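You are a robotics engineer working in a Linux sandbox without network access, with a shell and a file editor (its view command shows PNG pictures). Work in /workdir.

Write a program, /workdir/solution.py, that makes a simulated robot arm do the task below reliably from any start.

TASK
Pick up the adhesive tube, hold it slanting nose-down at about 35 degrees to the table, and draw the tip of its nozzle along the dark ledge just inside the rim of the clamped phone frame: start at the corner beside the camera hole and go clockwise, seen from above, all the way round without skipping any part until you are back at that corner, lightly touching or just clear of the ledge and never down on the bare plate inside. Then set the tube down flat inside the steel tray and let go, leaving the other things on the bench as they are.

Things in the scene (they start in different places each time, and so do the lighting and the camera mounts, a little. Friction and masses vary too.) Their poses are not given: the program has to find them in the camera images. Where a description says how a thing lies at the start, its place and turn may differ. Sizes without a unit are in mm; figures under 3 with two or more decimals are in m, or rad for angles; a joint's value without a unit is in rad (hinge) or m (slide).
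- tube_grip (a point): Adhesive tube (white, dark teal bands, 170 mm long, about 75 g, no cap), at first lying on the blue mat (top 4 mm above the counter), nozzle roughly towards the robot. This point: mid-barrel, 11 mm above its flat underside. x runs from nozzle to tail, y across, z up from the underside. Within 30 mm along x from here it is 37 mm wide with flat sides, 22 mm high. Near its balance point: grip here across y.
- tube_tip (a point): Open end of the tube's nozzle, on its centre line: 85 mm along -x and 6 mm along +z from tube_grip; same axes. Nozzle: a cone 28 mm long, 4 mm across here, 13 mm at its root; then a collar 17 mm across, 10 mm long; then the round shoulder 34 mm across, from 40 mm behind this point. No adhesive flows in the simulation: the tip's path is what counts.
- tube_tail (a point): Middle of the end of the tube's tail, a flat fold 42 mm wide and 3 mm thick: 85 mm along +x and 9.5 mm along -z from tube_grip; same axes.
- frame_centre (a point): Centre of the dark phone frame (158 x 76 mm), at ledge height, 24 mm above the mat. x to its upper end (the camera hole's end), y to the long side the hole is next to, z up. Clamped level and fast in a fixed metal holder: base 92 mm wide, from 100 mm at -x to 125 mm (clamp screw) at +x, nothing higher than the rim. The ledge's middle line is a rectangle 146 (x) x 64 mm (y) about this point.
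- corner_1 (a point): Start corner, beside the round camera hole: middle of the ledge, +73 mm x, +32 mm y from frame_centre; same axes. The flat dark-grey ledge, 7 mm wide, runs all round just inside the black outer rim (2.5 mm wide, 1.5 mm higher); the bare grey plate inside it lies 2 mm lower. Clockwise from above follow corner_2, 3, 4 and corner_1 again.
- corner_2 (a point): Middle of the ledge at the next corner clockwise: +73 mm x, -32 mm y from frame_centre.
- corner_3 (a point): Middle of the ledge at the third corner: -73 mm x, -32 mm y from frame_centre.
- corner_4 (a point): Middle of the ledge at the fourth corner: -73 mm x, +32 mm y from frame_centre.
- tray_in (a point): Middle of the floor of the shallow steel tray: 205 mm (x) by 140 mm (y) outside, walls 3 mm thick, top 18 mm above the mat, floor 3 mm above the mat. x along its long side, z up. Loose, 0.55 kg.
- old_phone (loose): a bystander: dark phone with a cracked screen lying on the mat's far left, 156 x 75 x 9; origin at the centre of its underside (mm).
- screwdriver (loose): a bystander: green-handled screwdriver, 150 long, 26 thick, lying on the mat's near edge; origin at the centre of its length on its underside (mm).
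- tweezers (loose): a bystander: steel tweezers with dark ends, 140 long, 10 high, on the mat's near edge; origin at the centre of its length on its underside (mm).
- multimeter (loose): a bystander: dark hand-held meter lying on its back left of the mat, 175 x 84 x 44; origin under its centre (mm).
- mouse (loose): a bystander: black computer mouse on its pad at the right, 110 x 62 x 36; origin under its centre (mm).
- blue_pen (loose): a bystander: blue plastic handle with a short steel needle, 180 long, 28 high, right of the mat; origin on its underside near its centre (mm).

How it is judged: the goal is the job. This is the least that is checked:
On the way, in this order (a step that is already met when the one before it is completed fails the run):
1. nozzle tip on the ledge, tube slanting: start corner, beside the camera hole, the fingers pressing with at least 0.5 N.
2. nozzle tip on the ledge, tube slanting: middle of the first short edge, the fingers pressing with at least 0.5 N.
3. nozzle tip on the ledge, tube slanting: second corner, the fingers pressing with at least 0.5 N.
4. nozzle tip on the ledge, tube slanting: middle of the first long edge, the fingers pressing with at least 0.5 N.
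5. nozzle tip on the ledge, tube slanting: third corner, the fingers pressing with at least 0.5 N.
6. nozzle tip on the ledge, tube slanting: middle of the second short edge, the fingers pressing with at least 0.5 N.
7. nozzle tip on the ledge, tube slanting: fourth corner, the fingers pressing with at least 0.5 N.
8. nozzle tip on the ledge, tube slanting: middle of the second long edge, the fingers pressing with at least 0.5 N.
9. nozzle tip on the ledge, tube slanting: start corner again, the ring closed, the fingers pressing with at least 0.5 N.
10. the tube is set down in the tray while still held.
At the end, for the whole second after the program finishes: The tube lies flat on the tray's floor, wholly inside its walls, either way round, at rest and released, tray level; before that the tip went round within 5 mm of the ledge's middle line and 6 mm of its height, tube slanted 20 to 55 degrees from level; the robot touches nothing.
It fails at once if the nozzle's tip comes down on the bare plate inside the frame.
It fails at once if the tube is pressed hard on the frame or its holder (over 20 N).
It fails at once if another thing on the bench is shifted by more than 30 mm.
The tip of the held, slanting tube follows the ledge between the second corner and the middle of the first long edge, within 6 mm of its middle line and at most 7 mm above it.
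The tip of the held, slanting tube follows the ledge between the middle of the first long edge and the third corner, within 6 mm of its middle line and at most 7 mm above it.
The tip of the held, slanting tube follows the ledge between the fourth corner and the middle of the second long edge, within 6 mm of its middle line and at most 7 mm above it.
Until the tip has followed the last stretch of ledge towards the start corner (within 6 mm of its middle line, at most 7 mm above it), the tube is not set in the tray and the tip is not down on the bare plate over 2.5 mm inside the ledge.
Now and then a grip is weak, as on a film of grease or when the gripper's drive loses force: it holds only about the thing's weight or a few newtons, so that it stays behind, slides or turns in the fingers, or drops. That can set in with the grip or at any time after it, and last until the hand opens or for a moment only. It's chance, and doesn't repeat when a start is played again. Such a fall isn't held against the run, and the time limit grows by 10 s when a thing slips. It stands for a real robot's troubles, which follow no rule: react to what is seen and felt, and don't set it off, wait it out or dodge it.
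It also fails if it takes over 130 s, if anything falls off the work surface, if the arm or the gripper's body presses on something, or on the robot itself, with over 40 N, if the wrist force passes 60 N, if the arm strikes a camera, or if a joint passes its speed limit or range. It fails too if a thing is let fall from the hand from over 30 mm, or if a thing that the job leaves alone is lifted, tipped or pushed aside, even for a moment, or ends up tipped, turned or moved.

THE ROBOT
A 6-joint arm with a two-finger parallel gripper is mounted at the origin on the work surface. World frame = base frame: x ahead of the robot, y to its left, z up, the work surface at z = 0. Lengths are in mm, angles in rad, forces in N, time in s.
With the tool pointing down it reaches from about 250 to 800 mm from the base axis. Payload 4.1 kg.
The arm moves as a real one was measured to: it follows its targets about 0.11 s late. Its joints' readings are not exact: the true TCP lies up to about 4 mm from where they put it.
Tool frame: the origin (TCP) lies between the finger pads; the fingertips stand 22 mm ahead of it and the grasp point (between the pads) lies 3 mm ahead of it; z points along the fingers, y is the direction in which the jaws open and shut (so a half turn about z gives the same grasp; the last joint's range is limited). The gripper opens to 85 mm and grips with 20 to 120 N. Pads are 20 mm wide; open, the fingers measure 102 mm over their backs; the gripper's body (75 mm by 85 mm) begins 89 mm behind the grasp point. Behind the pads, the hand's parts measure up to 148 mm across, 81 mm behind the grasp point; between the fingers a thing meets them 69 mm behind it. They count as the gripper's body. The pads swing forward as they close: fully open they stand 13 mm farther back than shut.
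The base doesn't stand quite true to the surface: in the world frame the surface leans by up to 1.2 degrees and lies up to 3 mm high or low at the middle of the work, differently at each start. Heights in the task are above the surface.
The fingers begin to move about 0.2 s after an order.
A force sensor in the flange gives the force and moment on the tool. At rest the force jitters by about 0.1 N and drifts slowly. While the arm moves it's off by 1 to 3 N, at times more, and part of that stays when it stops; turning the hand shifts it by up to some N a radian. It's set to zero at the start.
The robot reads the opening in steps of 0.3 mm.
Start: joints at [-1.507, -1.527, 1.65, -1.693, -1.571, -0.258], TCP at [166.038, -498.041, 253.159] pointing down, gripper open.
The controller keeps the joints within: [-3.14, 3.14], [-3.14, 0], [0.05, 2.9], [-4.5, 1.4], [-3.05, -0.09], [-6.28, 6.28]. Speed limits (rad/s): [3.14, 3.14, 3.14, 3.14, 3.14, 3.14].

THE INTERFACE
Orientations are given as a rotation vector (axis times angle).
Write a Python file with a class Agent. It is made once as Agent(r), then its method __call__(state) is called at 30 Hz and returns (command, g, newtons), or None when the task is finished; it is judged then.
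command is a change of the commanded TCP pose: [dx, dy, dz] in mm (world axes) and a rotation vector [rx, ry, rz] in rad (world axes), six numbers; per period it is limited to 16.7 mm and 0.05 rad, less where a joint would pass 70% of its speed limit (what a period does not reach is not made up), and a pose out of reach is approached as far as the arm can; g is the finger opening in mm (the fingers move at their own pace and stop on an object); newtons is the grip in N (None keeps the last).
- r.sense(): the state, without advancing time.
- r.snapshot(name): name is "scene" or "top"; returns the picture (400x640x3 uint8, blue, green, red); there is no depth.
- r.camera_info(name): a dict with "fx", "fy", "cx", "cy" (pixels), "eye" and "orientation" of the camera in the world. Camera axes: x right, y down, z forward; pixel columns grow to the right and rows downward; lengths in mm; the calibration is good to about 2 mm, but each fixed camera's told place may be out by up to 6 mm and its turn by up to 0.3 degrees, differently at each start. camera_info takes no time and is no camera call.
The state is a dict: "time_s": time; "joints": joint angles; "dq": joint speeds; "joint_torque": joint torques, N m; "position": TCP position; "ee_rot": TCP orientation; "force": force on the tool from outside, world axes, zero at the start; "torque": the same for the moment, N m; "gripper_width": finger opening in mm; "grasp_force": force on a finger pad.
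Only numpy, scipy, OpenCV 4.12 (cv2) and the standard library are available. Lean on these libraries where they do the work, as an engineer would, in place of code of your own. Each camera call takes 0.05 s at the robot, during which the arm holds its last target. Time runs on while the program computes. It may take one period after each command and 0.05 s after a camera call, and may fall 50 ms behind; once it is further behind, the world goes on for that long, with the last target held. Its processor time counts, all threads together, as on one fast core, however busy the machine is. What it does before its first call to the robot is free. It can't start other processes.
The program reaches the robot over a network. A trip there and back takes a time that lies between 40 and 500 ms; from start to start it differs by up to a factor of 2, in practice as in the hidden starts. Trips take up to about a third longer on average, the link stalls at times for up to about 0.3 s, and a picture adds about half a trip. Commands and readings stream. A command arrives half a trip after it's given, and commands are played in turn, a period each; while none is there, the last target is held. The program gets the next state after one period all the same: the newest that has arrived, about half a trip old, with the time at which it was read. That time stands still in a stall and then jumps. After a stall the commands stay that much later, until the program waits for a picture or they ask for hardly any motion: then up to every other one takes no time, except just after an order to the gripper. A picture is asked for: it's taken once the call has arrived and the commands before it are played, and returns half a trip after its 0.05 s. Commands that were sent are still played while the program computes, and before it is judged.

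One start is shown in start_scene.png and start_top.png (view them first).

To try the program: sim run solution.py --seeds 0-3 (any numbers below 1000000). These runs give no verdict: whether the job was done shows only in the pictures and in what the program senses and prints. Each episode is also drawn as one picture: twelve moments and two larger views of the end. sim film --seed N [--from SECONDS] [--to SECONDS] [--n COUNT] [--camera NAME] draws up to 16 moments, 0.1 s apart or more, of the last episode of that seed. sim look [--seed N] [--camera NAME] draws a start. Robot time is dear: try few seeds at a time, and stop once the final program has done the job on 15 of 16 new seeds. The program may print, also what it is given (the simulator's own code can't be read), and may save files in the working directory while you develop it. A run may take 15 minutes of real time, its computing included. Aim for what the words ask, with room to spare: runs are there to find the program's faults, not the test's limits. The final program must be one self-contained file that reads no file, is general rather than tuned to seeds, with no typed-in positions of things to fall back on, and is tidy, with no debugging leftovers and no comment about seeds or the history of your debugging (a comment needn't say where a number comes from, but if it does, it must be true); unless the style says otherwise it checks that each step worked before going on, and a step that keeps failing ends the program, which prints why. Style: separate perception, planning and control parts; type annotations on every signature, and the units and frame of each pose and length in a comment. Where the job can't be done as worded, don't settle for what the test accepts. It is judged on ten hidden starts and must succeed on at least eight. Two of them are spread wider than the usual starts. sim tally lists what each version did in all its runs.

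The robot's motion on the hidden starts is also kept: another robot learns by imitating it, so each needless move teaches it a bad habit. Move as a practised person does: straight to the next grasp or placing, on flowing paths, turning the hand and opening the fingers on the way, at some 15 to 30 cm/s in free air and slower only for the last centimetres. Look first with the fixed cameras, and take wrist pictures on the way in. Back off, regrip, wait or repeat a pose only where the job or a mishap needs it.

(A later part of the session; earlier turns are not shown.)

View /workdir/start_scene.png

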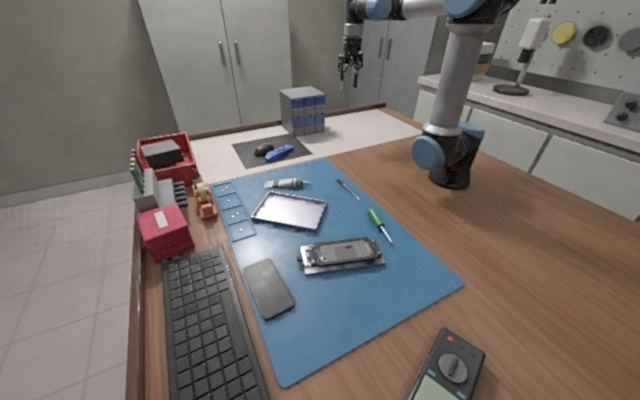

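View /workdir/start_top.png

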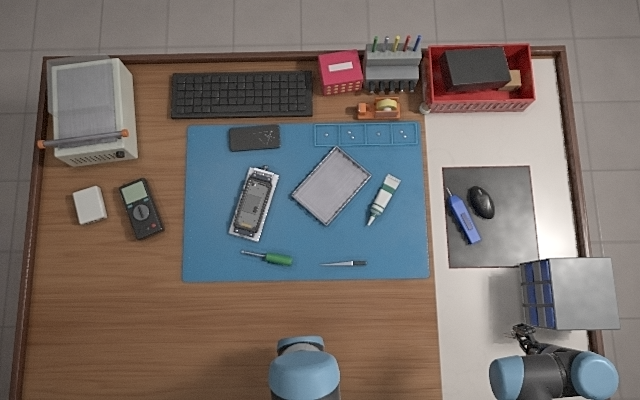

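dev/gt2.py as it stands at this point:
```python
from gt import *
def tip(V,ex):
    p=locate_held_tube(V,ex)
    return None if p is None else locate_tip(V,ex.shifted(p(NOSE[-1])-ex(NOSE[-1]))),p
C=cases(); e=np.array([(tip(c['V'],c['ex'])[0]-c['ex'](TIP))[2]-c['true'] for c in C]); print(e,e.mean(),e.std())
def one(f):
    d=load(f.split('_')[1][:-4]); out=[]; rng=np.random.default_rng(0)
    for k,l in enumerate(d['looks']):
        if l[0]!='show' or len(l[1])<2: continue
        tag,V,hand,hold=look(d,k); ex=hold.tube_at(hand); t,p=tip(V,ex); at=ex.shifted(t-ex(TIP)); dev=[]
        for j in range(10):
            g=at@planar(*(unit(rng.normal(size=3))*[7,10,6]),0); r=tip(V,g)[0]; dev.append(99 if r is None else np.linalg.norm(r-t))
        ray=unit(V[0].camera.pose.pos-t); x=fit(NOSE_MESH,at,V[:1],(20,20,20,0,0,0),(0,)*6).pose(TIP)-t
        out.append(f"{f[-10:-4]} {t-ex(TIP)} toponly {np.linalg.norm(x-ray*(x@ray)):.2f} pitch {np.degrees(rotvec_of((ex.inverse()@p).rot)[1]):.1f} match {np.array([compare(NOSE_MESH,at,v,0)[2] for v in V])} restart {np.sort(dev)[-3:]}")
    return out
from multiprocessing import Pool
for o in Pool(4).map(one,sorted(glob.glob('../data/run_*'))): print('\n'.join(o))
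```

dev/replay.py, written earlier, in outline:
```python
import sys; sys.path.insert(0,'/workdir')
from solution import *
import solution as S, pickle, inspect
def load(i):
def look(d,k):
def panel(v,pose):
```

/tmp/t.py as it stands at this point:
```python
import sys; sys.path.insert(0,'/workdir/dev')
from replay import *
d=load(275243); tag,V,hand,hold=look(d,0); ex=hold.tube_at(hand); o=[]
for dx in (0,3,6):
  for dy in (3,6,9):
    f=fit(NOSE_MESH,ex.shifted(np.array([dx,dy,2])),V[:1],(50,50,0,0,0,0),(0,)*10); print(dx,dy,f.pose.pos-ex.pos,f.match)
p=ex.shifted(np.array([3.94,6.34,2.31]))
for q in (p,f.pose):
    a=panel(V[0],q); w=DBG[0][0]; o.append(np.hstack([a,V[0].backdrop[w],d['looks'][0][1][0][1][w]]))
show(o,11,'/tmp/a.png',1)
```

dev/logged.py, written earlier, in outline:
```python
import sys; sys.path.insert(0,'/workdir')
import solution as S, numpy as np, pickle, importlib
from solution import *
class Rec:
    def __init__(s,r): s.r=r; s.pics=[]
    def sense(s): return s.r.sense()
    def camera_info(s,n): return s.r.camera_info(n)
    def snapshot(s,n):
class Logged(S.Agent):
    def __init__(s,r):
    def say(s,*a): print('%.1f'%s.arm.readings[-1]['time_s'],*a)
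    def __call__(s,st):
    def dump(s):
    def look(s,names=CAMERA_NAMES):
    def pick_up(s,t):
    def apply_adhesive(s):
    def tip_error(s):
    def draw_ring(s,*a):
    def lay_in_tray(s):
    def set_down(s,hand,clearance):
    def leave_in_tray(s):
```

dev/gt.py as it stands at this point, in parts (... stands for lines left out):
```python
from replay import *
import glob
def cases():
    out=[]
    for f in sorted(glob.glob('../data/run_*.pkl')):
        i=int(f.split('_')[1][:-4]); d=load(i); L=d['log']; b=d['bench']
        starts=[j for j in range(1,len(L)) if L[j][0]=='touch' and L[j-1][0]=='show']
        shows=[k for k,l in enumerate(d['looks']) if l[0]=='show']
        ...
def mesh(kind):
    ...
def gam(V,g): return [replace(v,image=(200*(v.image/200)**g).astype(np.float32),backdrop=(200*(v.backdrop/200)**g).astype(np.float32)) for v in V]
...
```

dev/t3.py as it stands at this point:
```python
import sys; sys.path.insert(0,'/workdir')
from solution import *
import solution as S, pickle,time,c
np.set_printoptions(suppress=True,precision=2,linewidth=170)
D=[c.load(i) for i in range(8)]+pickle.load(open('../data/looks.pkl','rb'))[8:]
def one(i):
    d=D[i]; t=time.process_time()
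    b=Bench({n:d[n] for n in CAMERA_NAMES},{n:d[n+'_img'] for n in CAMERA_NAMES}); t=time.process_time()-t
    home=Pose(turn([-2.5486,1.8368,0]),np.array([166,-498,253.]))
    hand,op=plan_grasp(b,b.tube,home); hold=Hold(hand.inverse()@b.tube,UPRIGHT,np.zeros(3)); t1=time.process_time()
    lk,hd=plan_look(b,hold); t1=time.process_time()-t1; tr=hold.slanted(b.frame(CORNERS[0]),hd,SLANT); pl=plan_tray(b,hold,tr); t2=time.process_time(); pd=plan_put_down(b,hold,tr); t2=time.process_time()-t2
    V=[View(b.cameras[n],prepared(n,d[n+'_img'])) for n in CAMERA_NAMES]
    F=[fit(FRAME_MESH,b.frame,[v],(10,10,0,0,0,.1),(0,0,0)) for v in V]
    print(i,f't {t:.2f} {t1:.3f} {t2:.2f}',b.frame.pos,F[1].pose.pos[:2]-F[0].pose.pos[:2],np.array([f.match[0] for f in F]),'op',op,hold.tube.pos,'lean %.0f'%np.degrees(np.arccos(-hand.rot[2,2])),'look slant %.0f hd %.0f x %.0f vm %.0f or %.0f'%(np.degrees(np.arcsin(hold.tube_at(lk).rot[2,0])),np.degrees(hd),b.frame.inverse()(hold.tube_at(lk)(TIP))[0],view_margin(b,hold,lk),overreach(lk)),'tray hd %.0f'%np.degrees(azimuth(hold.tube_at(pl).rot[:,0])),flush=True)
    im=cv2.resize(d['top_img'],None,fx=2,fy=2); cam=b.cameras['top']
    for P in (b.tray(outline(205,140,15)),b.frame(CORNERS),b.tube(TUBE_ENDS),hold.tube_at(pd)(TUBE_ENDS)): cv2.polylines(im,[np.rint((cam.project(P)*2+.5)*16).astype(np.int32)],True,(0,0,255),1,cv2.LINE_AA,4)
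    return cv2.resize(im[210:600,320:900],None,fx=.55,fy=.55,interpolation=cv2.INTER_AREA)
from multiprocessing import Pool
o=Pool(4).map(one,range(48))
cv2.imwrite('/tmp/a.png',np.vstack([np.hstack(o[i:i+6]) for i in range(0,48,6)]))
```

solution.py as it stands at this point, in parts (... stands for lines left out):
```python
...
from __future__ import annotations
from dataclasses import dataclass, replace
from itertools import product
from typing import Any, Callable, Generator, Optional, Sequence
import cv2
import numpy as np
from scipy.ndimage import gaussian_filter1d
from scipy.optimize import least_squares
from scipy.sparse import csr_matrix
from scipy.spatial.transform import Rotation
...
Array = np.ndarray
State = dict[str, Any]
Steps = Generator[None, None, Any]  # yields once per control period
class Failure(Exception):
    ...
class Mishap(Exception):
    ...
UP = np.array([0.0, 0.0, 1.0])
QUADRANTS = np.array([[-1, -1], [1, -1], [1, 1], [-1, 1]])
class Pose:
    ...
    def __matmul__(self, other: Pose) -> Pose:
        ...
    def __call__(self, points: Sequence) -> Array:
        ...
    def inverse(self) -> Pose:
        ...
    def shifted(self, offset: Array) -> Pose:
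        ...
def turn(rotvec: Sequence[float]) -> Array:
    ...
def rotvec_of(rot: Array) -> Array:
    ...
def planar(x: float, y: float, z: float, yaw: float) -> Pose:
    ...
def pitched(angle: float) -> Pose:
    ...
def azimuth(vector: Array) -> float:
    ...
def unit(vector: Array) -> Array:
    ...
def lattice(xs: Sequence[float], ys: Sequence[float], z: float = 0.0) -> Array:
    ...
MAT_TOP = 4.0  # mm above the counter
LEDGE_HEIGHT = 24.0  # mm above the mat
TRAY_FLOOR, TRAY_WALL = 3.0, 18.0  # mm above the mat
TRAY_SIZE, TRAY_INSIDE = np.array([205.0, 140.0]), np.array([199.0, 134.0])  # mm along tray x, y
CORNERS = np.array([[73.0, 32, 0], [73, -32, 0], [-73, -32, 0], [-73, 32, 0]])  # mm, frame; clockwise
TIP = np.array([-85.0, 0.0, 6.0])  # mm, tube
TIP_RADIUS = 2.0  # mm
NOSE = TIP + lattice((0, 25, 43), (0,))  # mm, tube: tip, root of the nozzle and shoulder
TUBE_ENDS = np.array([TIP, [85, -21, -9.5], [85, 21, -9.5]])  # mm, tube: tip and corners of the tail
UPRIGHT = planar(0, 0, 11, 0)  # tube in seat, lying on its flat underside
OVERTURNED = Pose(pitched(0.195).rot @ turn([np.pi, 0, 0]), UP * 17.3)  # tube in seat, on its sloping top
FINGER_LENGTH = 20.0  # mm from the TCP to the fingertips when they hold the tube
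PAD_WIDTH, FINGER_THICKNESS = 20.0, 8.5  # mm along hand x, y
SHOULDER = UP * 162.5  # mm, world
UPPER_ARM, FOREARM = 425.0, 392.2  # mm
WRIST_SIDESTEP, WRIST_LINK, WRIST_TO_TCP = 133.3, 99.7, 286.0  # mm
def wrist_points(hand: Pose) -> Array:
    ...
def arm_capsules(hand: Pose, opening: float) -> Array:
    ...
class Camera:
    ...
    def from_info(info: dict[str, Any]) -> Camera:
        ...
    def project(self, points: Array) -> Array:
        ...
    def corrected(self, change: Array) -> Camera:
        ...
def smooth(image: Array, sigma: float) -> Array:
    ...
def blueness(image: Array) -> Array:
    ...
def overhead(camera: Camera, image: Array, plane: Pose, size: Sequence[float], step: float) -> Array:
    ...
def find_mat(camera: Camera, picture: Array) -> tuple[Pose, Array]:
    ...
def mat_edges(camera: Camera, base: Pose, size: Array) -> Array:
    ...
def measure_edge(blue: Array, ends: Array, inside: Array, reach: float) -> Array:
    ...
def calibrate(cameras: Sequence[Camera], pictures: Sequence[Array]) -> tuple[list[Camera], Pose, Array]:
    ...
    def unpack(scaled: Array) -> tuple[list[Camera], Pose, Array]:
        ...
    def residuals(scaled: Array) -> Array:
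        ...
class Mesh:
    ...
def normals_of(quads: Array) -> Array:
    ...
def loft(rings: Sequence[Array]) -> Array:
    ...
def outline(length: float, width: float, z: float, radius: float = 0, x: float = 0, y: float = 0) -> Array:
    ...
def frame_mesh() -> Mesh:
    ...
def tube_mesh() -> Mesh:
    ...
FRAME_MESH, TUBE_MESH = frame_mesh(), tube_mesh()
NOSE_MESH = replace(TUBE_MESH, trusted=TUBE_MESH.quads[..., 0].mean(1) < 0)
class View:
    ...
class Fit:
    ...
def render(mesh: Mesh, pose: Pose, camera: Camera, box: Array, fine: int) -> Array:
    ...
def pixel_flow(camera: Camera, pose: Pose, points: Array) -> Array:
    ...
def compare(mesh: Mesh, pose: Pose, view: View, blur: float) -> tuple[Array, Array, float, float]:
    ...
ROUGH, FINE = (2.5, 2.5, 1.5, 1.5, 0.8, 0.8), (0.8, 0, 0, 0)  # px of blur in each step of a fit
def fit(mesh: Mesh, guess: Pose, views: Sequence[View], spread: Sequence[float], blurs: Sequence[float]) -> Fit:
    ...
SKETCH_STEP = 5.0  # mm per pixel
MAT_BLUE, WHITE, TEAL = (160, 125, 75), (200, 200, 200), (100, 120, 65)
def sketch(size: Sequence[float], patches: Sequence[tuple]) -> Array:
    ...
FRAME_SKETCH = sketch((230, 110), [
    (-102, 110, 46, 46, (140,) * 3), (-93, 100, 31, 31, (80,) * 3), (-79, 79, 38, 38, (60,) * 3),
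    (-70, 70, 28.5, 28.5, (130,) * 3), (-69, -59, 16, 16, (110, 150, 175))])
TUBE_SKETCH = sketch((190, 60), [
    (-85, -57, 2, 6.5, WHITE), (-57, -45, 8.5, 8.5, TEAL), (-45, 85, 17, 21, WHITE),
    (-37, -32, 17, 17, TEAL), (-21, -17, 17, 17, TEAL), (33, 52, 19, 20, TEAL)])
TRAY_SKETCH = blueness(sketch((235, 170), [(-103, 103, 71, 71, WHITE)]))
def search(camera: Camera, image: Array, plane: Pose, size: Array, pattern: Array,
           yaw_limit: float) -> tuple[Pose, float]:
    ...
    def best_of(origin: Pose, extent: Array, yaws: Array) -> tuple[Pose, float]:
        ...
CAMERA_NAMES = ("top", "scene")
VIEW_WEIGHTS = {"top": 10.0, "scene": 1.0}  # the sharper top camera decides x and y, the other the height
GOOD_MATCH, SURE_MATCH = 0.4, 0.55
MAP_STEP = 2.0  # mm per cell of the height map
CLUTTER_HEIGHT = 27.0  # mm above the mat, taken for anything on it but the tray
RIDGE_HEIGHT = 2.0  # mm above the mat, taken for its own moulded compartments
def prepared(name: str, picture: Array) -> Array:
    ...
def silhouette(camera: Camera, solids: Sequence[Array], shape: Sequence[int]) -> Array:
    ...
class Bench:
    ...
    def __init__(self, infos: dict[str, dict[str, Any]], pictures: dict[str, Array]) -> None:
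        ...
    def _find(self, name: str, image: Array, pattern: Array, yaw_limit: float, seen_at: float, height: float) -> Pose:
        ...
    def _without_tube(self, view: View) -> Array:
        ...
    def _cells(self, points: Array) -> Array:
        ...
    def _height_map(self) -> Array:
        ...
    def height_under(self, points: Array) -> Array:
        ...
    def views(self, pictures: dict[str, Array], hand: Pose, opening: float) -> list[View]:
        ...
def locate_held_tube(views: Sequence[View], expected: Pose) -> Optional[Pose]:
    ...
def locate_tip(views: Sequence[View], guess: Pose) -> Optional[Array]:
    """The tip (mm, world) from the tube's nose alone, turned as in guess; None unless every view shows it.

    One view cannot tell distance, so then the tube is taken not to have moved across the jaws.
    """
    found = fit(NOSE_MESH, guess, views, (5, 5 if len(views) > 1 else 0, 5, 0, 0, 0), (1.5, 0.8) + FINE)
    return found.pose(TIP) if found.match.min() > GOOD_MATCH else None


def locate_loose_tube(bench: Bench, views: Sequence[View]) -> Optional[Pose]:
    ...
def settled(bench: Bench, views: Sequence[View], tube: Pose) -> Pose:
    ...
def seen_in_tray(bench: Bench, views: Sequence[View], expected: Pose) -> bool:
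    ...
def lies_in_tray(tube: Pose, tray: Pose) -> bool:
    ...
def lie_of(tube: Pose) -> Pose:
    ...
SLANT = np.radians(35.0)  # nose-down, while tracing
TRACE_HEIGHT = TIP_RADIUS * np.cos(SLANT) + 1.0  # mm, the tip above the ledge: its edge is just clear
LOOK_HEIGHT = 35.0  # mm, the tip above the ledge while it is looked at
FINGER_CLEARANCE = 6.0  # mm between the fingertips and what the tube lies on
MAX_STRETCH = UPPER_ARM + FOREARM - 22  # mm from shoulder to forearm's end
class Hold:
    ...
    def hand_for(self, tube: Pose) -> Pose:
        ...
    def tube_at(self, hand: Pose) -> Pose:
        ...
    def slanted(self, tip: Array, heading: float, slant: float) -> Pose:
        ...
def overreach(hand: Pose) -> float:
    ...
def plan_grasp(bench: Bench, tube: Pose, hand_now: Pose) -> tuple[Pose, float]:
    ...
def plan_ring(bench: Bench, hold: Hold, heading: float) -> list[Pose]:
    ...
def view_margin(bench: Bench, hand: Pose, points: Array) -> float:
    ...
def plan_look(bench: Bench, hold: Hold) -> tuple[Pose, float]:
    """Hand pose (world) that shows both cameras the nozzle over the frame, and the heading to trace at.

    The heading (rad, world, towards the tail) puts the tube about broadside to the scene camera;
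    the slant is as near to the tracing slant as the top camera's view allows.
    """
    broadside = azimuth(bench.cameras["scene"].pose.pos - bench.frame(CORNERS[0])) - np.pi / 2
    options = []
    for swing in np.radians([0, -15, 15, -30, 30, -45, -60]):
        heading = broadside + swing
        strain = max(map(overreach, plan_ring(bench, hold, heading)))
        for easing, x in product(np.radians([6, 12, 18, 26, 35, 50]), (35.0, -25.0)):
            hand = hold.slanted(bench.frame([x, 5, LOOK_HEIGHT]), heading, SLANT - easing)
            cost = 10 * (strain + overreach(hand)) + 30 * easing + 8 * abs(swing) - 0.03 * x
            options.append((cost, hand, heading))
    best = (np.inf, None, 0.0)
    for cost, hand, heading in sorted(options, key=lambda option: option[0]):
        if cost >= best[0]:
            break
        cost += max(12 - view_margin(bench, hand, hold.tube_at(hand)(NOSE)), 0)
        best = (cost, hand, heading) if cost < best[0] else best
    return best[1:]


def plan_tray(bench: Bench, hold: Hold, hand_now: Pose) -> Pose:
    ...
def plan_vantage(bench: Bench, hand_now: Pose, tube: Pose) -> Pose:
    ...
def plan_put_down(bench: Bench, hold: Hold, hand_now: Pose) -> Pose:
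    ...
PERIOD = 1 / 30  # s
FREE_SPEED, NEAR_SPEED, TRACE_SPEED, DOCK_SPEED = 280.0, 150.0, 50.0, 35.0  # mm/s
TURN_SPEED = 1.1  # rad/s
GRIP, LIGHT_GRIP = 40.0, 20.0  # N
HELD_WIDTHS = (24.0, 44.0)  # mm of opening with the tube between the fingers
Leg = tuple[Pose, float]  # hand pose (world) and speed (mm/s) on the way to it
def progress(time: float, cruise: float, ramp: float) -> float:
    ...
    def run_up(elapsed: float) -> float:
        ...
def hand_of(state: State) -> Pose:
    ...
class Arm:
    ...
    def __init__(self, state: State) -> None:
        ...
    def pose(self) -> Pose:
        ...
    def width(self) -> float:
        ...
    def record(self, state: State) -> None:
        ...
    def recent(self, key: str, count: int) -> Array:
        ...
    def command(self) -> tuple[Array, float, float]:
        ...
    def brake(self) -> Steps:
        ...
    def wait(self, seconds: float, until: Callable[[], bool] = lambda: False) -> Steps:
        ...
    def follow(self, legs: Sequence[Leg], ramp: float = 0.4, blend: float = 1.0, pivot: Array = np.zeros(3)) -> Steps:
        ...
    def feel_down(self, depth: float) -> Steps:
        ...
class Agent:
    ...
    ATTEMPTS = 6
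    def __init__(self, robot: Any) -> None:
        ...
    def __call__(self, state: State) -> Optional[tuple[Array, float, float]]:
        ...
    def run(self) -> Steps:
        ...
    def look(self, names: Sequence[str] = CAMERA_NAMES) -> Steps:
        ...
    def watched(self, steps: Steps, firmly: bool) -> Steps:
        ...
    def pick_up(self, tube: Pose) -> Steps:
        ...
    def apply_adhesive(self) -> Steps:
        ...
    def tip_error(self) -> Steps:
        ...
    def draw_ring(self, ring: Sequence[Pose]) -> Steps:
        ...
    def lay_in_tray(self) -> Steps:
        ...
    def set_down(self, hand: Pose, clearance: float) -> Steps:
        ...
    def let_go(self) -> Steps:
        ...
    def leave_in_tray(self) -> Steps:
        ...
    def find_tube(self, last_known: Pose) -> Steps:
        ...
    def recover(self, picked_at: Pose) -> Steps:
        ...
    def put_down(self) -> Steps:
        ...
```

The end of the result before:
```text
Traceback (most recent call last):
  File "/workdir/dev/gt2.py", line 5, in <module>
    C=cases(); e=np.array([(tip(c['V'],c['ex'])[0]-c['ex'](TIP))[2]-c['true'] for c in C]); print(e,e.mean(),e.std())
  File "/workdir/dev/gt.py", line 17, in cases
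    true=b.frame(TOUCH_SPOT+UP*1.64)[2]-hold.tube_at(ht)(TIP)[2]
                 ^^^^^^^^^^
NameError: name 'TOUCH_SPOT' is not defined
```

```bash
cd /workdir/dev; sed -i 's/^import glob/import glob\nTOUCH_SPOT=CORNERS[0]-[1.5,1.5,0]/' gt.py; OPENBLAS_NUM_THREADS=1 python3 gt2.py
```

```text
[ 0.7   1.9   0.87 -0.48  0.62  0.22  0.73  0.32 -0.83  1.05] 0.5112715352534078 0.7305471686076616
253064 [-0.03  0.5   0.57] toponly 1.57 pitch -2.3 match [0.8  0.56] restart [0.02 0.02 0.03]
253091 [2.01 1.13 1.06] toponly 1.28 pitch -1.1 match [0.8  0.64] restart [0.01 0.01 0.01]
258086 [-0.94  3.13 -0.92] toponly 0.51 pitch -0.6 match [0.73 0.66] restart [0.04 0.04 0.04]
259641 [-1.77  2.75  1.97] toponly 0.24 pitch -0.9 match [0.74 0.6 ] restart [0.03 0.03 0.04]
263734 [2.9  2.06 0.4 ] toponly 0.67 pitch -0.2 match [0.77 0.84] restart [0.01 0.02 0.02]
267900 [ 0.32 -0.16 -1.18] toponly 0.23 pitch 0.7 match [0.86 0.8 ] restart [0.01 0.01 0.01]
272767 [-0.92 -0.14  0.01] toponly 0.64 pitch -0.1 match [0.83 0.75] restart [0.06 0.06 0.06]
272767 [-0.92 -1.03 -0.08] toponly 0.79 pitch 0.8 match [0.82 0.74] restart [0.03 0.03 0.04]
275243 [2.59 7.63 0.68] toponly 0.66 pitch -1.4 match [0.62 0.5 ] restart [ 0.03  0.04 99.  ]
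275415 [-0.6  -0.44  1.33] toponly 1.22 pitch -0.6 match [0.84 0.82] restart [0.01 0.01 0.01]
275563 [-0.03  3.53  0.7 ] toponly 0.26 pitch 0.0 match [0.74 0.6 ] restart [0.02 0.02 0.03]
281436 [-0.48  8.79 -0.04] toponly 1.13 pitch -1.8 match [0.73 0.63] restart [0.01 0.01 0.02]
287330 [2.51 3.62 1.15] toponly 1.48 pitch -0.8 match [0.83 0.8 ] restart [0.02 0.02 0.02]
289060 [-0.68  6.19 -0.2 ] toponly 1.25 pitch -0.8 match [0.84 0.72] restart [0.01 0.01 0.02]
289060 [-1.17  4.88 -1.23] toponly 1.03 pitch -0.5 match [0.86 0.79] restart [0.04 0.05 0.05]
299420 [ 1.64 -0.59 -2.97] toponly 1.23 pitch -2.0 match [0.8  0.66] restart [0.03 0.03 0.03]
308626 [-1.79  1.62 -0.36] toponly 0.27 pitch 0.3 match [0.79 0.8 ] restart [0.01 0.01 0.01]
314079 [1.49 4.2  0.85] toponly 1.50 pitch -1.7 match [0.83 0.82] restart [0.01 0.01 0.02]
```

```bash
cd /workdir; python3 - <<'E'
s=open('solution.py').read()
def rep(a,b):
    global s
    assert s.count(a)==1,a
    s=s.replace(a,b)
rep("return found.pose(TIP) if found.match.min() > GOOD_MATCH else None","return found.pose(TIP) if found.match.min() > 0.3 and found.match.mean() > GOOD_MATCH else None")
rep("(35.0, -25.0)","(30.0, -25.0)"); rep("max(12 - view_margin","max(17 - view_margin")
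open('solution.py','w').write(s)
E
cd dev; sed -i "s/V=\[View(b.cameras\[n\],prepared(n,d\[n+'_img'\]))/V=[View(b.cameras[n],prepared(n,d[n+'_img']),1)/" t3.py; OPENBLAS_NUM_THREADS=1 python3 t3.py | sort -n | sed 's/.*look/look/' | awk '{print $3,$5,$7,$9,$11}' | paste -sd'|'; cd ..; sim run dev/logged.py --seeds 18-25
```

View /tmp/a.png

```text

seed 18: ran (30.34 s, 1.22 s of it while the program computed)
  peaks (forces smoothed over 0.04 s; joint_speed as a share of its limit): {'wrist_N': 13.63, 'joint_speed': 0.33}
  printed:
    0.0 id 253957 tube [ 495.81 -189.21   12.18] [ 0.18 -0.93 19.96] frame [532.76  -8.04  26.83] tilt [ 0.34 -0.88]
    5.1 held 34.117000000000004 [ 1.03 -2.87  6.93]
    7.9 tip error [-1.66  5.7   0.46] nose match [0.81 0.62] heading -24
    18.3 ring peak [2.9  2.09 2.17]
    18.9 end drift [-0.03  0.02  1.18]
    23.6 set err -0.89
    28.2 in tray [ 1.57  0.9  10.27] [ 7.26  0.6  -0.01] [0.76 0.69]
    Done: the ring is drawn and the tube lies in the tray.
seed 19: ran (30.16 s, 0.57 s of it while the program computed)
  peaks (forces smoothed over 0.04 s; joint_speed as a share of its limit): {'wrist_N': 16.69, 'joint_speed': 0.28}
  printed:
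    0.0 id 274585 tube [623.56  46.29  15.74] [ 0.53 -0.33 17.46] frame [ 526.08 -260.59   25.27] tilt [ 0.57 -0.25]
    5.9 held 33.804 [-0.06 -0.67  5.86]
    9.2 tip error [1.26 9.83 0.06] nose match [0.72 0.81] heading -19
    19.6 ring peak [1.76 1.89 2.18]
    20.3 end drift [ 1.35 -0.46  1.44]
    25.9 set err -0.59
    28.5 in tray [-5.37 -1.24 11.27] [-10.95   0.85  -0.02] [0.6 0.7]
    Done: the ring is drawn and the tube lies in the tray.
seed 20: ran (41.48 s, 1.32 s of it while the program computed)
  peaks (forces smoothed over 0.04 s; joint_speed as a share of its limit): {'wrist_N': 19.61, 'joint_speed': 0.34}
  printed:
    0.0 id 272529 tube [ 516.15 -142.37   16.36] [ -0.63  -0.68 -27.09] frame [565.85 -31.75  28.33] tilt [-0.76 -0.51]
    4.8 held 33.804 [-0.28 -2.96  8.85]
    Trying again: the tube has shifted in the fingers.
    7.5 recover [33.8  33.8  33.8  33.8  33.8  32.55] [40.97 40.97 40.97 40.97 40.97 43.67]
    14.2 set err -0.49
    17.0 id 272529 tube [ 626.69 -146.52   17.39] [-0.76 -0.51  0.  ] frame [565.85 -31.75  28.33] tilt [-0.76 -0.51]
    19.6 held 33.804 [ 0.32 -2.41  8.07]
    22.0 tip error [-0.09 -4.78 -0.14] nose match [0.82 0.66] heading -22
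    32.3 ring peak [1.63 1.71 2.18]
    33.0 end drift [ 0.41 -0.17  1.3 ]
    37.5 set err 0.33
    39.8 in tray [-0.25  0.56 10.55] [10.57 -0.63 -0.01] [0.67 0.68]
    Done: the ring is drawn and the tube lies in the tray.
seed 21: ran (29.38 s, 0.65 s of it while the program computed)
  peaks (forces smoothed over 0.04 s; joint_speed as a share of its limit): {'wrist_N': 13.71, 'joint_speed': 0.34}
  printed:
    0.0 id 314906 tube [ 455.56 -266.92   18.57] [-0.17  0.94  0.11] frame [576.44 159.64  28.31] tilt [-0.17  0.94]
    4.8 held 34.117000000000004 [-0.51  2.02  6.2 ]
    8.6 tip error [-1.06  3.92  3.36] nose match [0.75 0.77] heading -30
    19.0 ring peak [1.82 1.82 1.69]
    19.8 end drift [-0.06  0.03 -0.15]
    24.9 set err -1.58
    27.8 in tray [ 0.66 -1.72 12.13] [-1.86  0.84 -0.01] [0.74 0.8 ]
    Done: the ring is drawn and the tube lies in the tray.
seed 22: ran (29.03 s, 0.55 s of it while the program computed)
  peaks (forces smoothed over 0.04 s; joint_speed as a share of its limit): {'wrist_N': 7.69, 'joint_speed': 0.26}
  printed:
    0.0 id 273472 tube [ 581.15 -188.99   14.95] [ -0.46   0.51 -50.8 ] frame [489.43 245.37  27.55] tilt [-0.19  0.64]
    5.2 held 33.804 [0.24 0.6  5.48]
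    8.7 tip error [-1.65 -1.91  1.85] nose match [0.71 0.78] heading -48
    19.1 ring peak [1.55 1.91 1.2 ]
    19.9 end drift [-0.09  0.1   2.56]
    24.8 set err -0.24
    27.4 in tray [-3.97  4.87 10.16] [-171.36    0.06    0.  ] [0.56 0.81]
    Done: the ring is drawn and the tube lies in the tray.
seed 23: ran (28.74 s, 0.57 s of it while the program computed)
  peaks (forces smoothed over 0.04 s; joint_speed as a share of its limit): {'wrist_N': 17.31, 'joint_speed': 0.3}
  printed:
    0.0 id 269915 tube [557.68 271.61  12.66] [ -0.45  -0.29 -15.96] frame [537.5  115.13  26.9 ] tilt [-0.48 -0.22]
    6.4 held 33.804 [-2.09  4.08  5.03]
    9.4 tip error [-0.89 -1.17  1.16] nose match [0.73 0.61] heading -29
    19.7 ring peak [1.44 1.99 1.86]
    20.5 end drift [-0.2   0.11  0.09]
    24.5 set err 0.95
    27.1 in tray [ 0.67 -0.29 12.04] [ 0.71 -0.27 -0.  ] [0.59 0.78]
    Done: the ring is drawn and the tube lies in the tray.
seed 24: ran (28.45 s, 0.57 s of it while the program computed)
  peaks (forces smoothed over 0.04 s; joint_speed as a share of its limit): {'wrist_N': 11.05, 'joint_speed': 0.39}
  printed:
    0.0 id 261446 tube [476.92 289.05  18.38] [ 0.84 -0.61 13.21] frame [513.07 -39.96  26.54] tilt [ 0.9  -0.51]
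    6.1 held 34.117000000000004 [ 1.11 -2.9   6.49]
    9.4 tip error [1.08 7.55 1.  ] nose match [0.78 0.76] heading -27
    19.6 ring peak [1.71 1.49 1.82]
    20.4 end drift [ 0.45 -0.23  2.22]
    24.4 set err 0.39
    26.9 in tray [-0.35 -1.67 11.98] [-12.32   0.54  -0.02] [0.68 0.79]
    Done: the ring is drawn and the tube lies in the tray.
seed 25: ran (28.71 s, 0.55 s of it while the program computed)
  peaks (forces smoothed over 0.04 s; joint_speed as a share of its limit): {'wrist_N': 17.04, 'joint_speed': 0.36}
  printed:
    0.0 id 287251 tube [551.51  13.03  15.28] [ 0.12  1.08 36.88] frame [475.   266.95  28.69] tilt [-0.22  1.04]
    5.4 held 33.804 [0.31 1.05 6.64]
    8.9 tip error [-1.61 -3.41 -0.54] nose match [0.77 0.68] heading -49
    19.2 ring peak [1.62 1.44 1.5 ]
    19.9 end drift [ 0.34 -0.39  1.9 ]
    24.7 set err 0.57
    27.1 in tray [ 2.12  1.55 10.49] [-9.68 -0.42  0.  ] [0.   0.78]
    Done: the ring is drawn and the tube lies in the tray.
seed 18 drawn, picture: /workdir/pics/film_36_18.png
seed 19 drawn, picture: /workdir/pics/film_36_19.png
seed 20 drawn, picture: /workdir/pics/film_36_20.png
seed 21 drawn, picture: /workdir/pics/film_36_21.png
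seed 22 drawn, picture: /workdir/pics/film_36_22.png
seed 23 drawn, picture: /workdir/pics/film_36_23.png
seed 24 drawn, picture: /workdir/pics/film_36_24.png
seed 25 drawn, picture: /workdir/pics/film_36_25.png
8 run
multiprocessing.pool.RemoteTraceback: 
"""
Traceback (most recent call last):
  File "/workdir/dev/t3.py", line 14, in one
    print(i,f't {t:.2f} {t1:.3f} {t2:.2f}',b.frame.pos,F[1].pose.pos[:2]-F[0].pose.pos[:2],np.array([f.match[0] for f in F]),'op',op,hold.tube.pos,'lean %.0f'%np.degrees(np.arccos(-hand.rot[2,2])),'look slant %.0f hd %.0f x %.0f vm %.0f or %.0f'%(np.degrees(np.arcsin(hold.tube_at(lk).rot[2,0])),np.degrees(hd),b.frame.inverse()(hold.tube_at(lk)(TIP))[0],view_margin(b,hold,lk),overreach(lk)),'tray hd %.0f'%np.degrees(azimuth(hold.tube_at(pl).rot[:,0])),flush=True)
                                                                                                                                                                                                                                                                                                                                                                   ~~~~~~~~~~~^^^^^^^^^^^
  File "/workdir/solution.py", line 758, in view_margin
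    rays = np.concatenate([points + unit(camera.pose.pos - points) * distance
                                         ~~~~~~~~~~~~~~~~^~~~~~~~
TypeError: unsupported operand type(s) for -: 'float' and 'Pose'
"""

The above exception was the direct cause of the following exception:

Traceback (most recent call last):
  File "/workdir/dev/t3.py", line 19, in <module>
    o=Pool(4).map(one,range(48))
TypeError: unsupported operand type(s) for -: 'float' and 'Pose'
```

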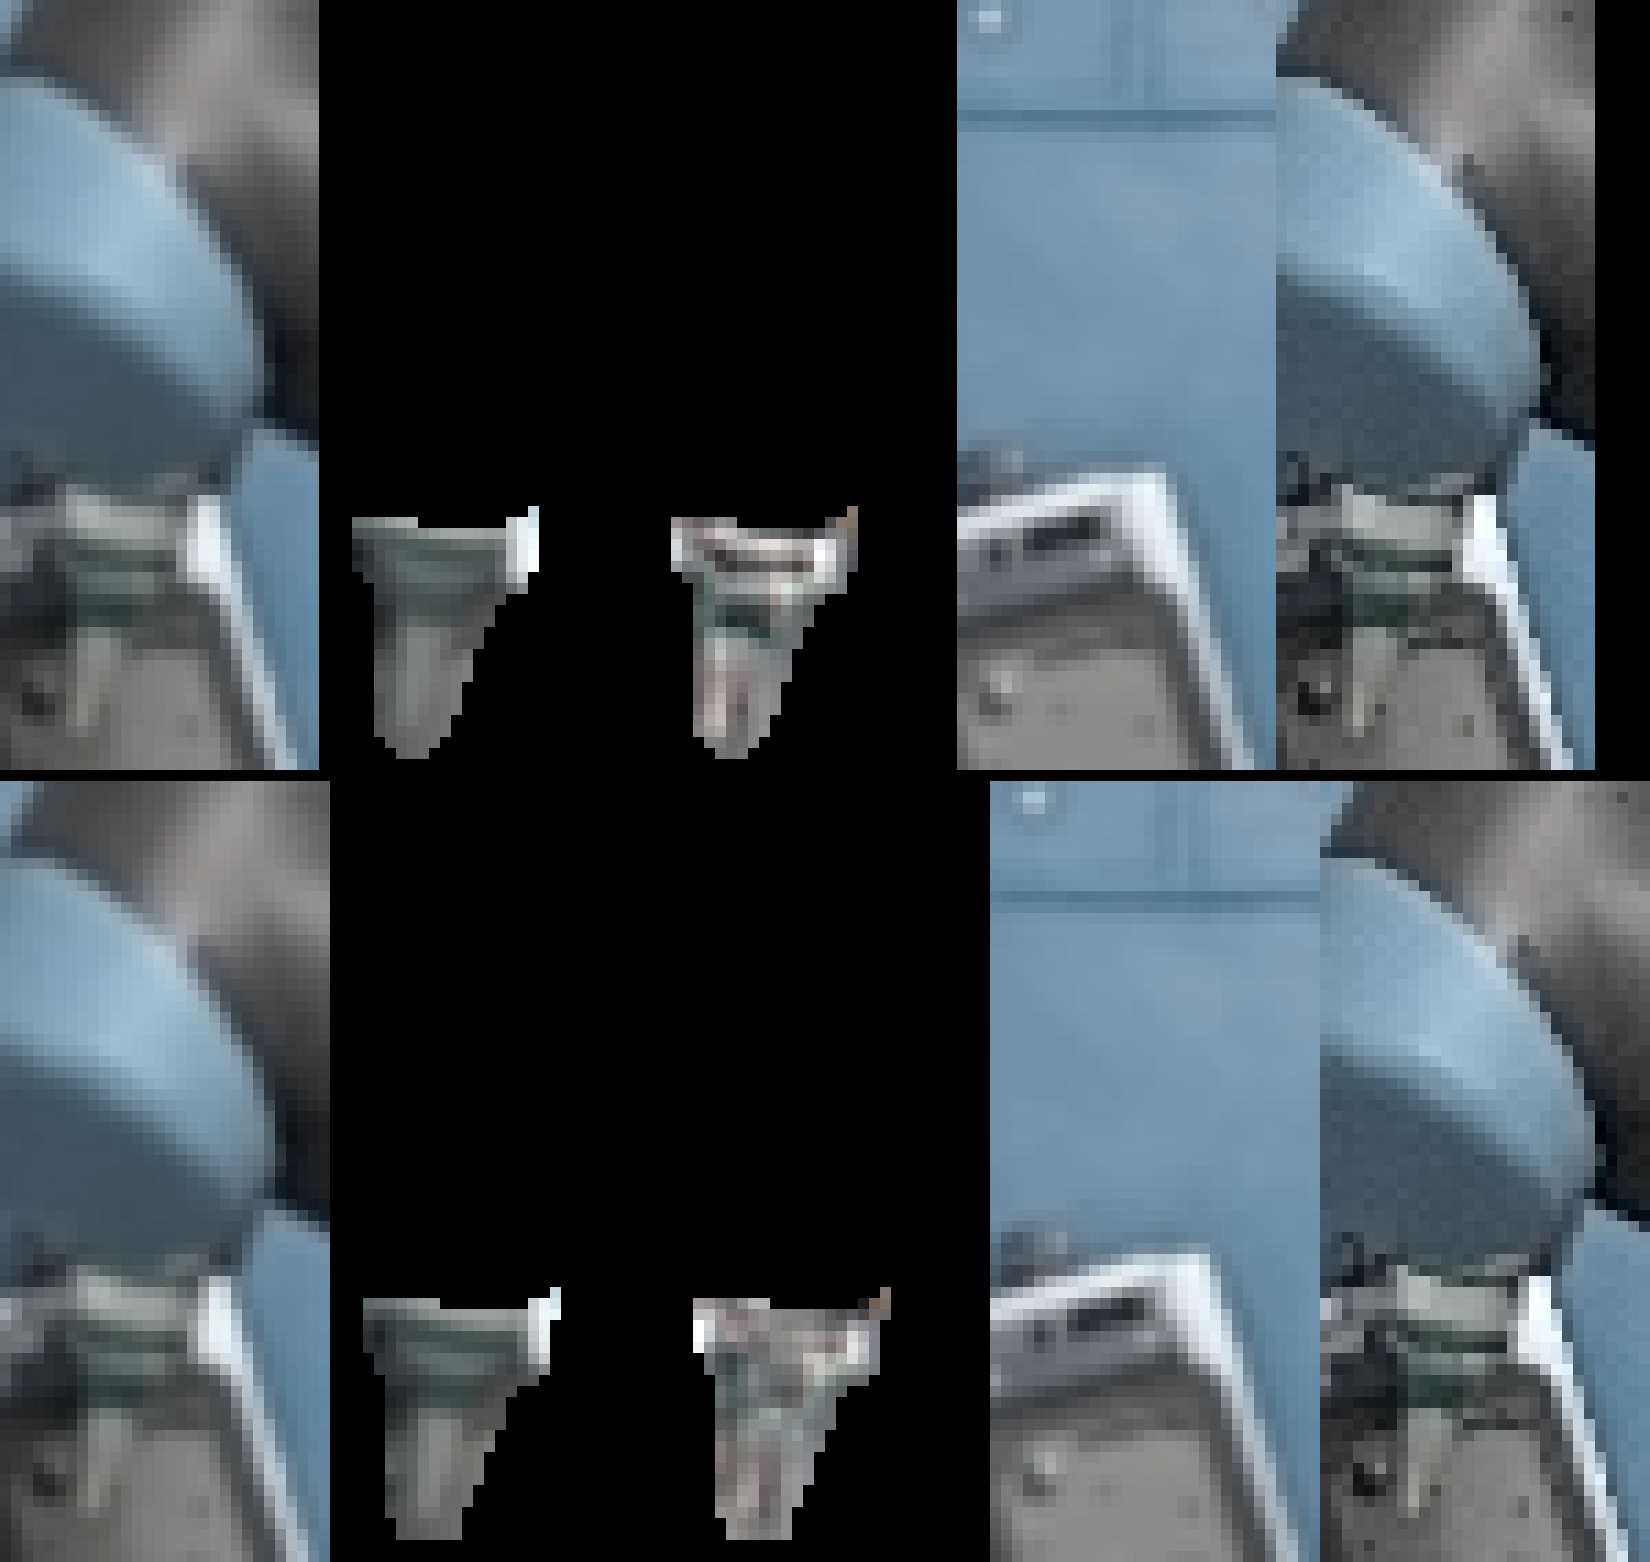

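```bash
cd /workdir/dev; cat > /tmp/t.py <<'E'
import sys; sys.path.insert(0,'/workdir/dev')
from replay import *
o=[]
d=load(272529)
for k in (0,1):
    tag,V,hand,hold=look(d,k); ex=hold.tube_at(hand); p=locate_held_tube(V,ex); e=ex.inverse()@p; print(tag,e.pos,np.degrees(rotvec_of(e.rot))); o+=[panel(v,p) for v in V[::-1]]
print([ (round(l[1]['time_s'],1),round(l[1]['gripper_width'],1),round(l[1]['grasp_force'])) for l in d['log'][100:330:8]])
d=load(253957); tag,V,hand,hold=look(d,2); k=max(j for j,l in enumerate(d['log']) if l[0]=='set'); h=look(d,1)[3]; ex=h.tube_at(Pose(d['log'][k][3],d['log'][k][2]))
f=fit(TUBE_MESH,ex,V,(6,6,2,0,.02,.05),ROUGH+FINE); print(f.match,f.shown,(d['bench'].tray.inverse()@f.pose).pos,(d['bench'].tray.inverse()@ex).pos); o+=[panel(v,f.pose) for v in V[::-1]]
show(o,4,'/tmp/a.png',2)
for i in (253957,274585,314906,273472,269915,261446,287251):
    d=load(i); b=d['bench']; hold=look(d,[l[0] for l in d['looks']].index('ring'))[3]
    S_=[l[1] for l in d['log'] if l[0]=='ring']; P=np.array([b.frame.inverse()(hold.tube_at(hand_of(s))(TIP)) for s in S_]); T=np.array([s['torque'] for s in S_])@b.frame.rot*100
    k=np.argmax(P[:,2]<3.0); T=T-np.median(T[k-4:k+1],0); P=P[k:];T=T[k:]
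    print(i,'corner miss',np.array([np.linalg.norm(P[:len(P)-(60 if n==0 else 0),:2]-c[:2],axis=1).min() for n,c in enumerate(CORNERS)]),'z',P[5:,2].min().round(2),P[5:,2].max().round(2))
    print('   |T|',' '.join('%3.0f'%x for x in [np.linalg.norm(T[j:j+8,:2].mean(0)) for j in range(0,len(T)-8,8)]))
E
python3 /tmp/t.py
```

View /tmp/a.png

```text
show [-0.77 -2.53 -8.92] [0.   0.86 0.  ]
recover [-1.36 -3.01 -7.11] [ 0.    3.14 -0.  ]
[(4.4, 63.9, 0), (4.7, 57.9, 0), (5.0, 33.8, 42), (5.2, 33.8, 42), (5.5, 33.8, 41), (5.8, 33.8, 41), (6.0, 33.8, 41), (6.3, 33.8, 41), (7.6, 32.6, 44), (7.9, 32.6, 44), (8.1, 32.6, 44), (8.4, 32.6, 44), (9.7, 32.6, 44), (9.9, 32.6, 44), (10.2, 32.6, 44), (10.5, 32.6, 44), (10.7, 32.6, 44), (11.0, 32.6, 44), (11.2, 32.6, 44), (11.6, 32.6, 44), (11.8, 32.6, 44), (12.1, 32.6, 44), (12.3, 32.6, 44), (12.6, 32.6, 44), (12.9, 32.6, 44), (13.1, 32.6, 44), (13.4, 32.6, 44), (13.7, 32.6, 44), (13.9, 32.6, 44)]
[0.65 0.51] [0.25 0.98] [1.84 2.76 9.37] [ 0.01 -0.03  9.38]
253957 corner miss [0.13 0.46 0.53 0.64] z 2.55 2.66
   |T|  16  17  16  16  16  19  34  25  25  25  24  25  25  25  24  25  24  19  20  21  21  22  20  31  24  20  18  18  20  21  21  20  20
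274585 corner miss [0.03 0.51 1.36 0.54] z 2.48 2.75
   |T|  16  17  16  17  18  18   3   2   2   2   2   2   2   2   2   2   3   4   3   4   2   2   2   4   3   2   2   2   3   6  11  20  28
314906 corner miss [0.09 0.66 0.63 0.47] z 2.58 2.75
   |T|  20  22  22  22  24  34  25  26  26  26  26  25  26  25  26  26  25  16  16  18  18  19  19  19  20  21  20  20  20  21  20  21
273472 corner miss [0.09 0.51 0.57 0.47] z 2.52 2.69
   |T|   2   4   1   1   1   2   2   1   1   1   1   1   1   2   1   1   1   4   1   2   1   1   4   4   2   3   2   1   2   2   1   2   3
269915 corner miss [0.14 0.53 0.51 0.48] z 2.5 2.65
   |T|   3   1   1   1   1   5   4   3   1   2   1   1   1   0   2   2   0   4   5   1   1   2   1   4   1   0   0   2   1   1   1   1   1
261446 corner miss [0.1  0.56 0.61 0.52] z 2.5 2.67
   |T|   2   1   1   3   0   4   4   2   1   2   3   1   2   1   2   1   2   4   4   1   3   2   2   3   2   1   1   1   2   2   1   1   1
287251 corner miss [0.14 0.49 0.47 0.47] z 2.49 2.66
   |T|   3   2   2   2   3   3   2   2   2   2   2   2   1   2   1   2   3   6   2   1   1   1   4   3   0   2   0   1   2   1   1   1   1
```

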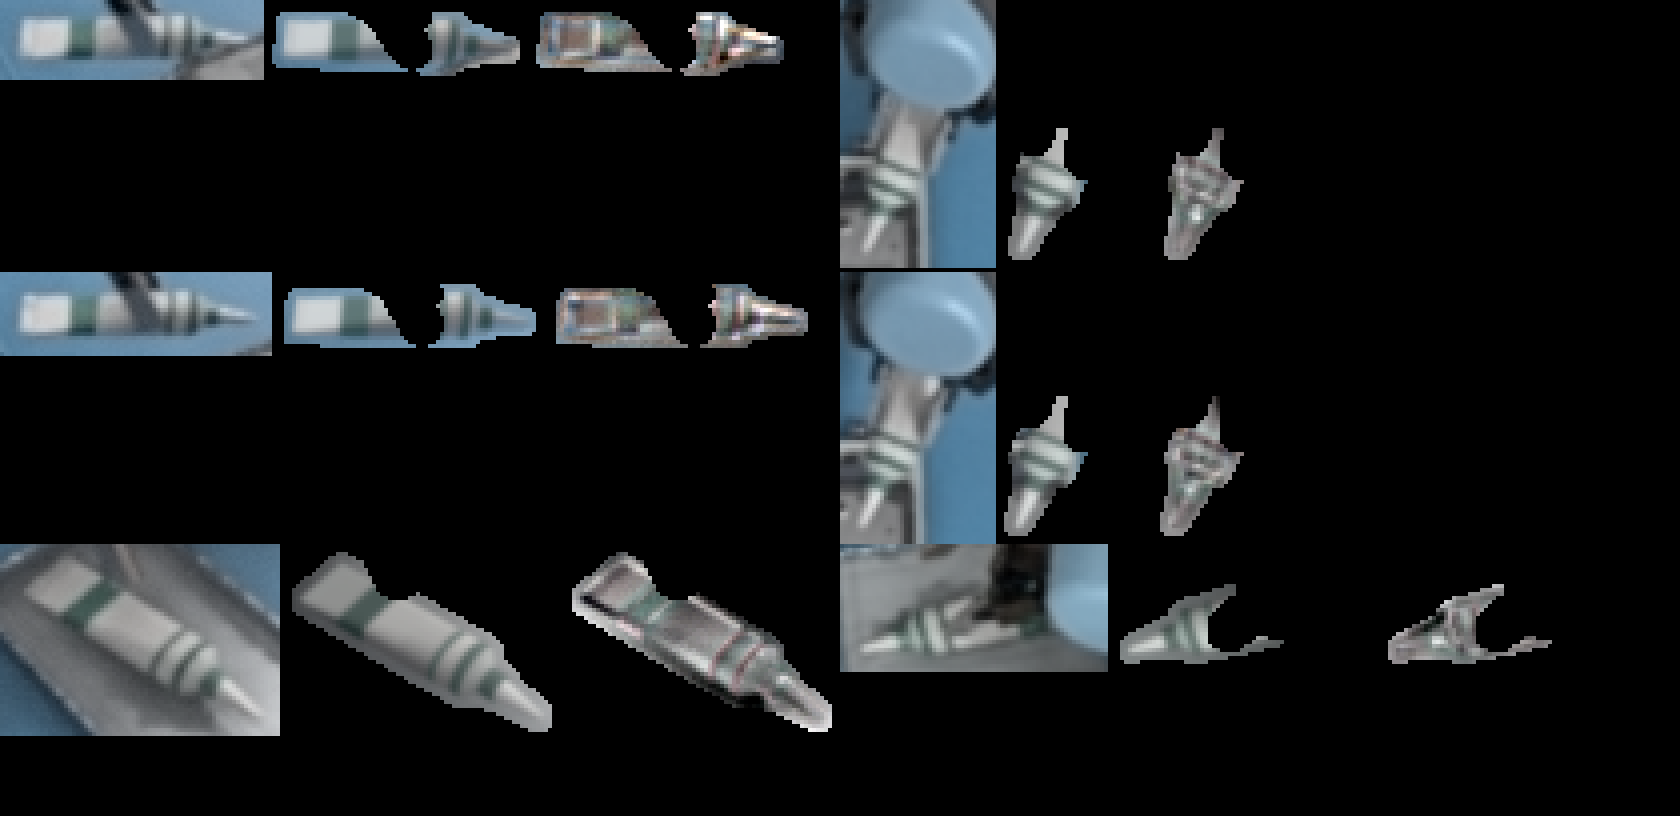

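```bash
cd /workdir; cat > dev/gap.py <<'E'
import sys; sys.path.insert(0,'/workdir/dev')
from logged import *
class Agent(Logged):
    """Instead of the ring: slide along the left ledge while sinking, and note where friction starts."""
    def draw_ring(s,ring):
        arm=s.arm; s.tag='ring'; fr=s.bench.frame.rot
        yield from arm.follow([(ring[0].shifted(UP*10),150),(ring[0],35)],pivot=s.hold.tube(TIP))
        v=yield from s.look(['scene']); ex=s.hold.tube_at(arm.pose); s.say('start drift',locate_tip(v,ex)-ex(TIP))
        for a,sg in ((ring[0],-1),(ring[3],1)):
            p0=a.shifted(fr@[6*sg,0,2.5]); p1=a.shifted(fr@[60*sg,0,-4.5])
            yield from arm.follow([(arm.target.shifted(UP*7),50),(p0.shifted(UP*3),120),(p0,30)],ramp=.25); yield from arm.wait(.6); n=len(arm.readings)
            for _ in arm.follow([(p1,16)],ramp=.25):
                yield
                T=arm.recent('torque',len(arm.readings)-n+1)
                if len(T)>28 and np.linalg.norm(T[-3:,:2]-np.median(T[14:26,:2],0),axis=1).min()>.09: break
            R=arm.readings[n:]; z=np.array([(r['position']-a.pos)@fr[:,2] for r in R]); T=np.array([r['torque'] for r in R]); T=100*np.linalg.norm(T[:,:2]-np.median(T[14:26,:2],0),axis=1)
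            s.say('z',z[-30::3].round(1),'T',T[-30::3].round())
        yield from arm.follow([(arm.target.shifted(UP*10),50)])
        raise Failure('probe done')
E
sim run dev/gap.py --seeds 22,24,25,13,26,27 | grep -v peaks
```

```text
seed 22: ran (23.56 s, 0.47 s of it while the program computed)
  printed:
    0.0 id 273472 tube [ 581.15 -188.99   14.95] [ -0.46   0.51 -50.8 ] frame [489.43 245.37  27.55] tilt [-0.19  0.64]
    5.2 held 33.804 [0.22 0.27 5.48]
    8.7 tip error [-2.7  -2.92  1.05] nose match [0.69 0.75] heading -48
    10.6 start drift [-0.11  0.12  2.44]
    15.7 z [-1.8 -2.1 -2.3 -2.5 -2.7 -2.9 -3.1 -3.3 -3.5 -3.7] T [2. 1. 2. 0. 3. 1. 1. 1. 2. 3.]
    21.2 z [-1.3 -1.4 -1.8 -1.9 -2.3 -2.4 -2.6 -3.  -3.1 -3.5] T [3. 4. 1. 1. 0. 2. 1. 3. 1. 2.]
    Stopped: probe done.
seed 24: ran (23.34 s, 0.41 s of it while the program computed)
  printed:
    0.0 id 261446 tube [476.92 289.05  18.38] [ 0.84 -0.61 13.21] frame [513.07 -39.96  26.54] tilt [ 0.9  -0.51]
    6.1 held 34.117000000000004 [ 1.35 -2.72  6.25]
    9.4 tip error [1.13 7.45 1.01] nose match [0.79 0.77] heading -27
    11.2 start drift [ 0.47 -0.24  2.09]
    16.2 z [-1.8 -2.  -2.2 -2.4 -2.6 -2.8 -3.  -3.2 -3.3 -3.6] T [2. 1. 2. 3. 2. 3. 3. 4. 5. 5.]
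    21.0 z [-0.4 -0.6 -0.8 -1.  -1.3 -1.5 -1.7 -1.9 -2.1 -2.3] T [ 1.  2.  0.  2.  1.  1.  0.  2.  4. 11.]
    Stopped: probe done.
seed 25: ran (30.37 s, 1.05 s of it while the program computed)
  printed:
    0.0 id 287251 tube [551.51  13.03  15.28] [ 0.12  1.08 36.88] frame [475.   266.95  28.69] tilt [-0.22  1.04]
    5.4 held 33.804 [0.31 1.05 6.64]
    Trying again: the grip has gone weak.
    5.7 recover [33.8  33.8  36.62 36.62 36.62 36.93] [41.56 41.59  4.7   4.19  4.16  2.55]
    Not put down: the tube has left the fingers.
    9.3 id 287251 tube [549.32  15.96  15.31] [ 0.12  1.08 36.67] frame [475.   266.95  28.69] tilt [-0.22  1.04]
    12.3 held 33.804 [-0.15 -0.26  5.24]
    15.7 tip error [-1.64 -3.32 -0.51] nose match [0.77 0.68] heading -49
    17.6 start drift [ 0.57 -0.67  1.96]
    22.6 z [-2.  -2.2 -2.4 -2.6 -2.8 -3.  -3.3 -3.4 -3.7 -3.9] T [1. 2. 2. 3. 1. 3. 2. 1. 2. 3.]
    28.1 z [-1.9 -2.1 -2.4 -2.6 -2.8 -3.  -3.2 -3.4 -3.6 -3.8] T [1. 1. 1. 2. 1. 2. 2. 2. 3. 2.]
    Stopped: probe done.
seed 13: ran (23.4 s, 0.45 s of it while the program computed)
  printed:
    0.0 id 308626 tube [501.61   1.77  16.13] [ 0.56  0.49 31.14] frame [479.56 270.77  31.27] tilt [0.4  0.62]
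    5.5 held 33.804 [ 5.58 -0.78  6.57]
    8.9 tip error [-1.15  2.86  0.08] nose match [0.79 0.79] heading -52
    11.0 start drift [ 0.54 -0.68  0.77]
    16.0 z [-1.5 -1.7 -1.9 -2.1 -2.3 -2.5 -2.7 -2.9 -3.  -3.2] T [0. 2. 2. 4. 4. 5. 7. 9. 8. 9.]
    20.9 z [-0.3 -0.6 -0.8 -1.1 -1.3 -1.5 -1.6 -1.9 -2.  -2.2] T [1. 1. 1. 1. 0. 1. 2. 4. 7. 9.]
    Stopped: probe done.
seed 26: ran (24.78 s, 0.42 s of it while the program computed)
  printed:
    0.0 id 298734 tube [504.89  24.84  14.25] [ -0.35   0.43 -19.28] frame [ 573.58 -243.55   27.94] tilt [-0.27  0.48]
    6.0 held 33.804 [-0.54  0.76  7.96]
    9.8 tip error [3.41 8.87 1.01] nose match [0.62 0.61] heading -17
    11.9 start drift [ 2.19 -0.67  3.25]
    16.9 z [-1.4 -1.6 -1.8 -2.  -2.2 -2.4 -2.6 -2.8 -3.  -3.1] T [5. 3. 3. 2. 4. 6. 5. 7. 7. 7.]
    22.3 z [-1.2 -1.5 -1.7 -1.9 -2.1 -2.3 -2.4 -2.6 -2.8 -3. ] T [ 2.  1.  2.  4.  4.  1.  3.  4.  6. 10.]
    Stopped: probe done.
seed 27: ran (23.23 s, 0.43 s of it while the program computed)
  printed:
    0.0 id 249777 tube [589.35 258.83  17.85] [  0.73  -0.57 -11.41] frame [511.86  17.37  27.16] tilt [ 0.67 -0.64]
    6.8 held 34.117000000000004 [-1.22  3.35  3.72]
    10.4 tip error [1.22 2.71 1.49] nose match [0.73 0.56] heading -28
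    12.5 start drift [ 0.41 -0.22  0.33]
    17.0 z [ 0.1 -0.1 -0.2 -0.4 -0.6 -0.8 -0.9 -1.  -1.2 -1.4] T [ 1.  4.  5.  3.  4.  5.  8.  8.  9. 10.]
    20.8 z [2.1 1.9 1.7 1.5 1.3 1.1 0.9 0.6 0.4 0.3] T [ 2.  1.  1.  2.  4.  1.  2.  4.  8. 10.]
    Stopped: probe done.
seed 13 drawn, picture: /workdir/pics/film_42_13.png
seed 22 drawn, picture: /workdir/pics/film_42_22.png
seed 24 drawn, picture: /workdir/pics/film_42_24.png
seed 25 drawn, picture: /workdir/pics/film_42_25.png
seed 26 drawn, picture: /workdir/pics/film_42_26.png
seed 27 drawn, picture: /workdir/pics/film_42_27.png
6 run
```

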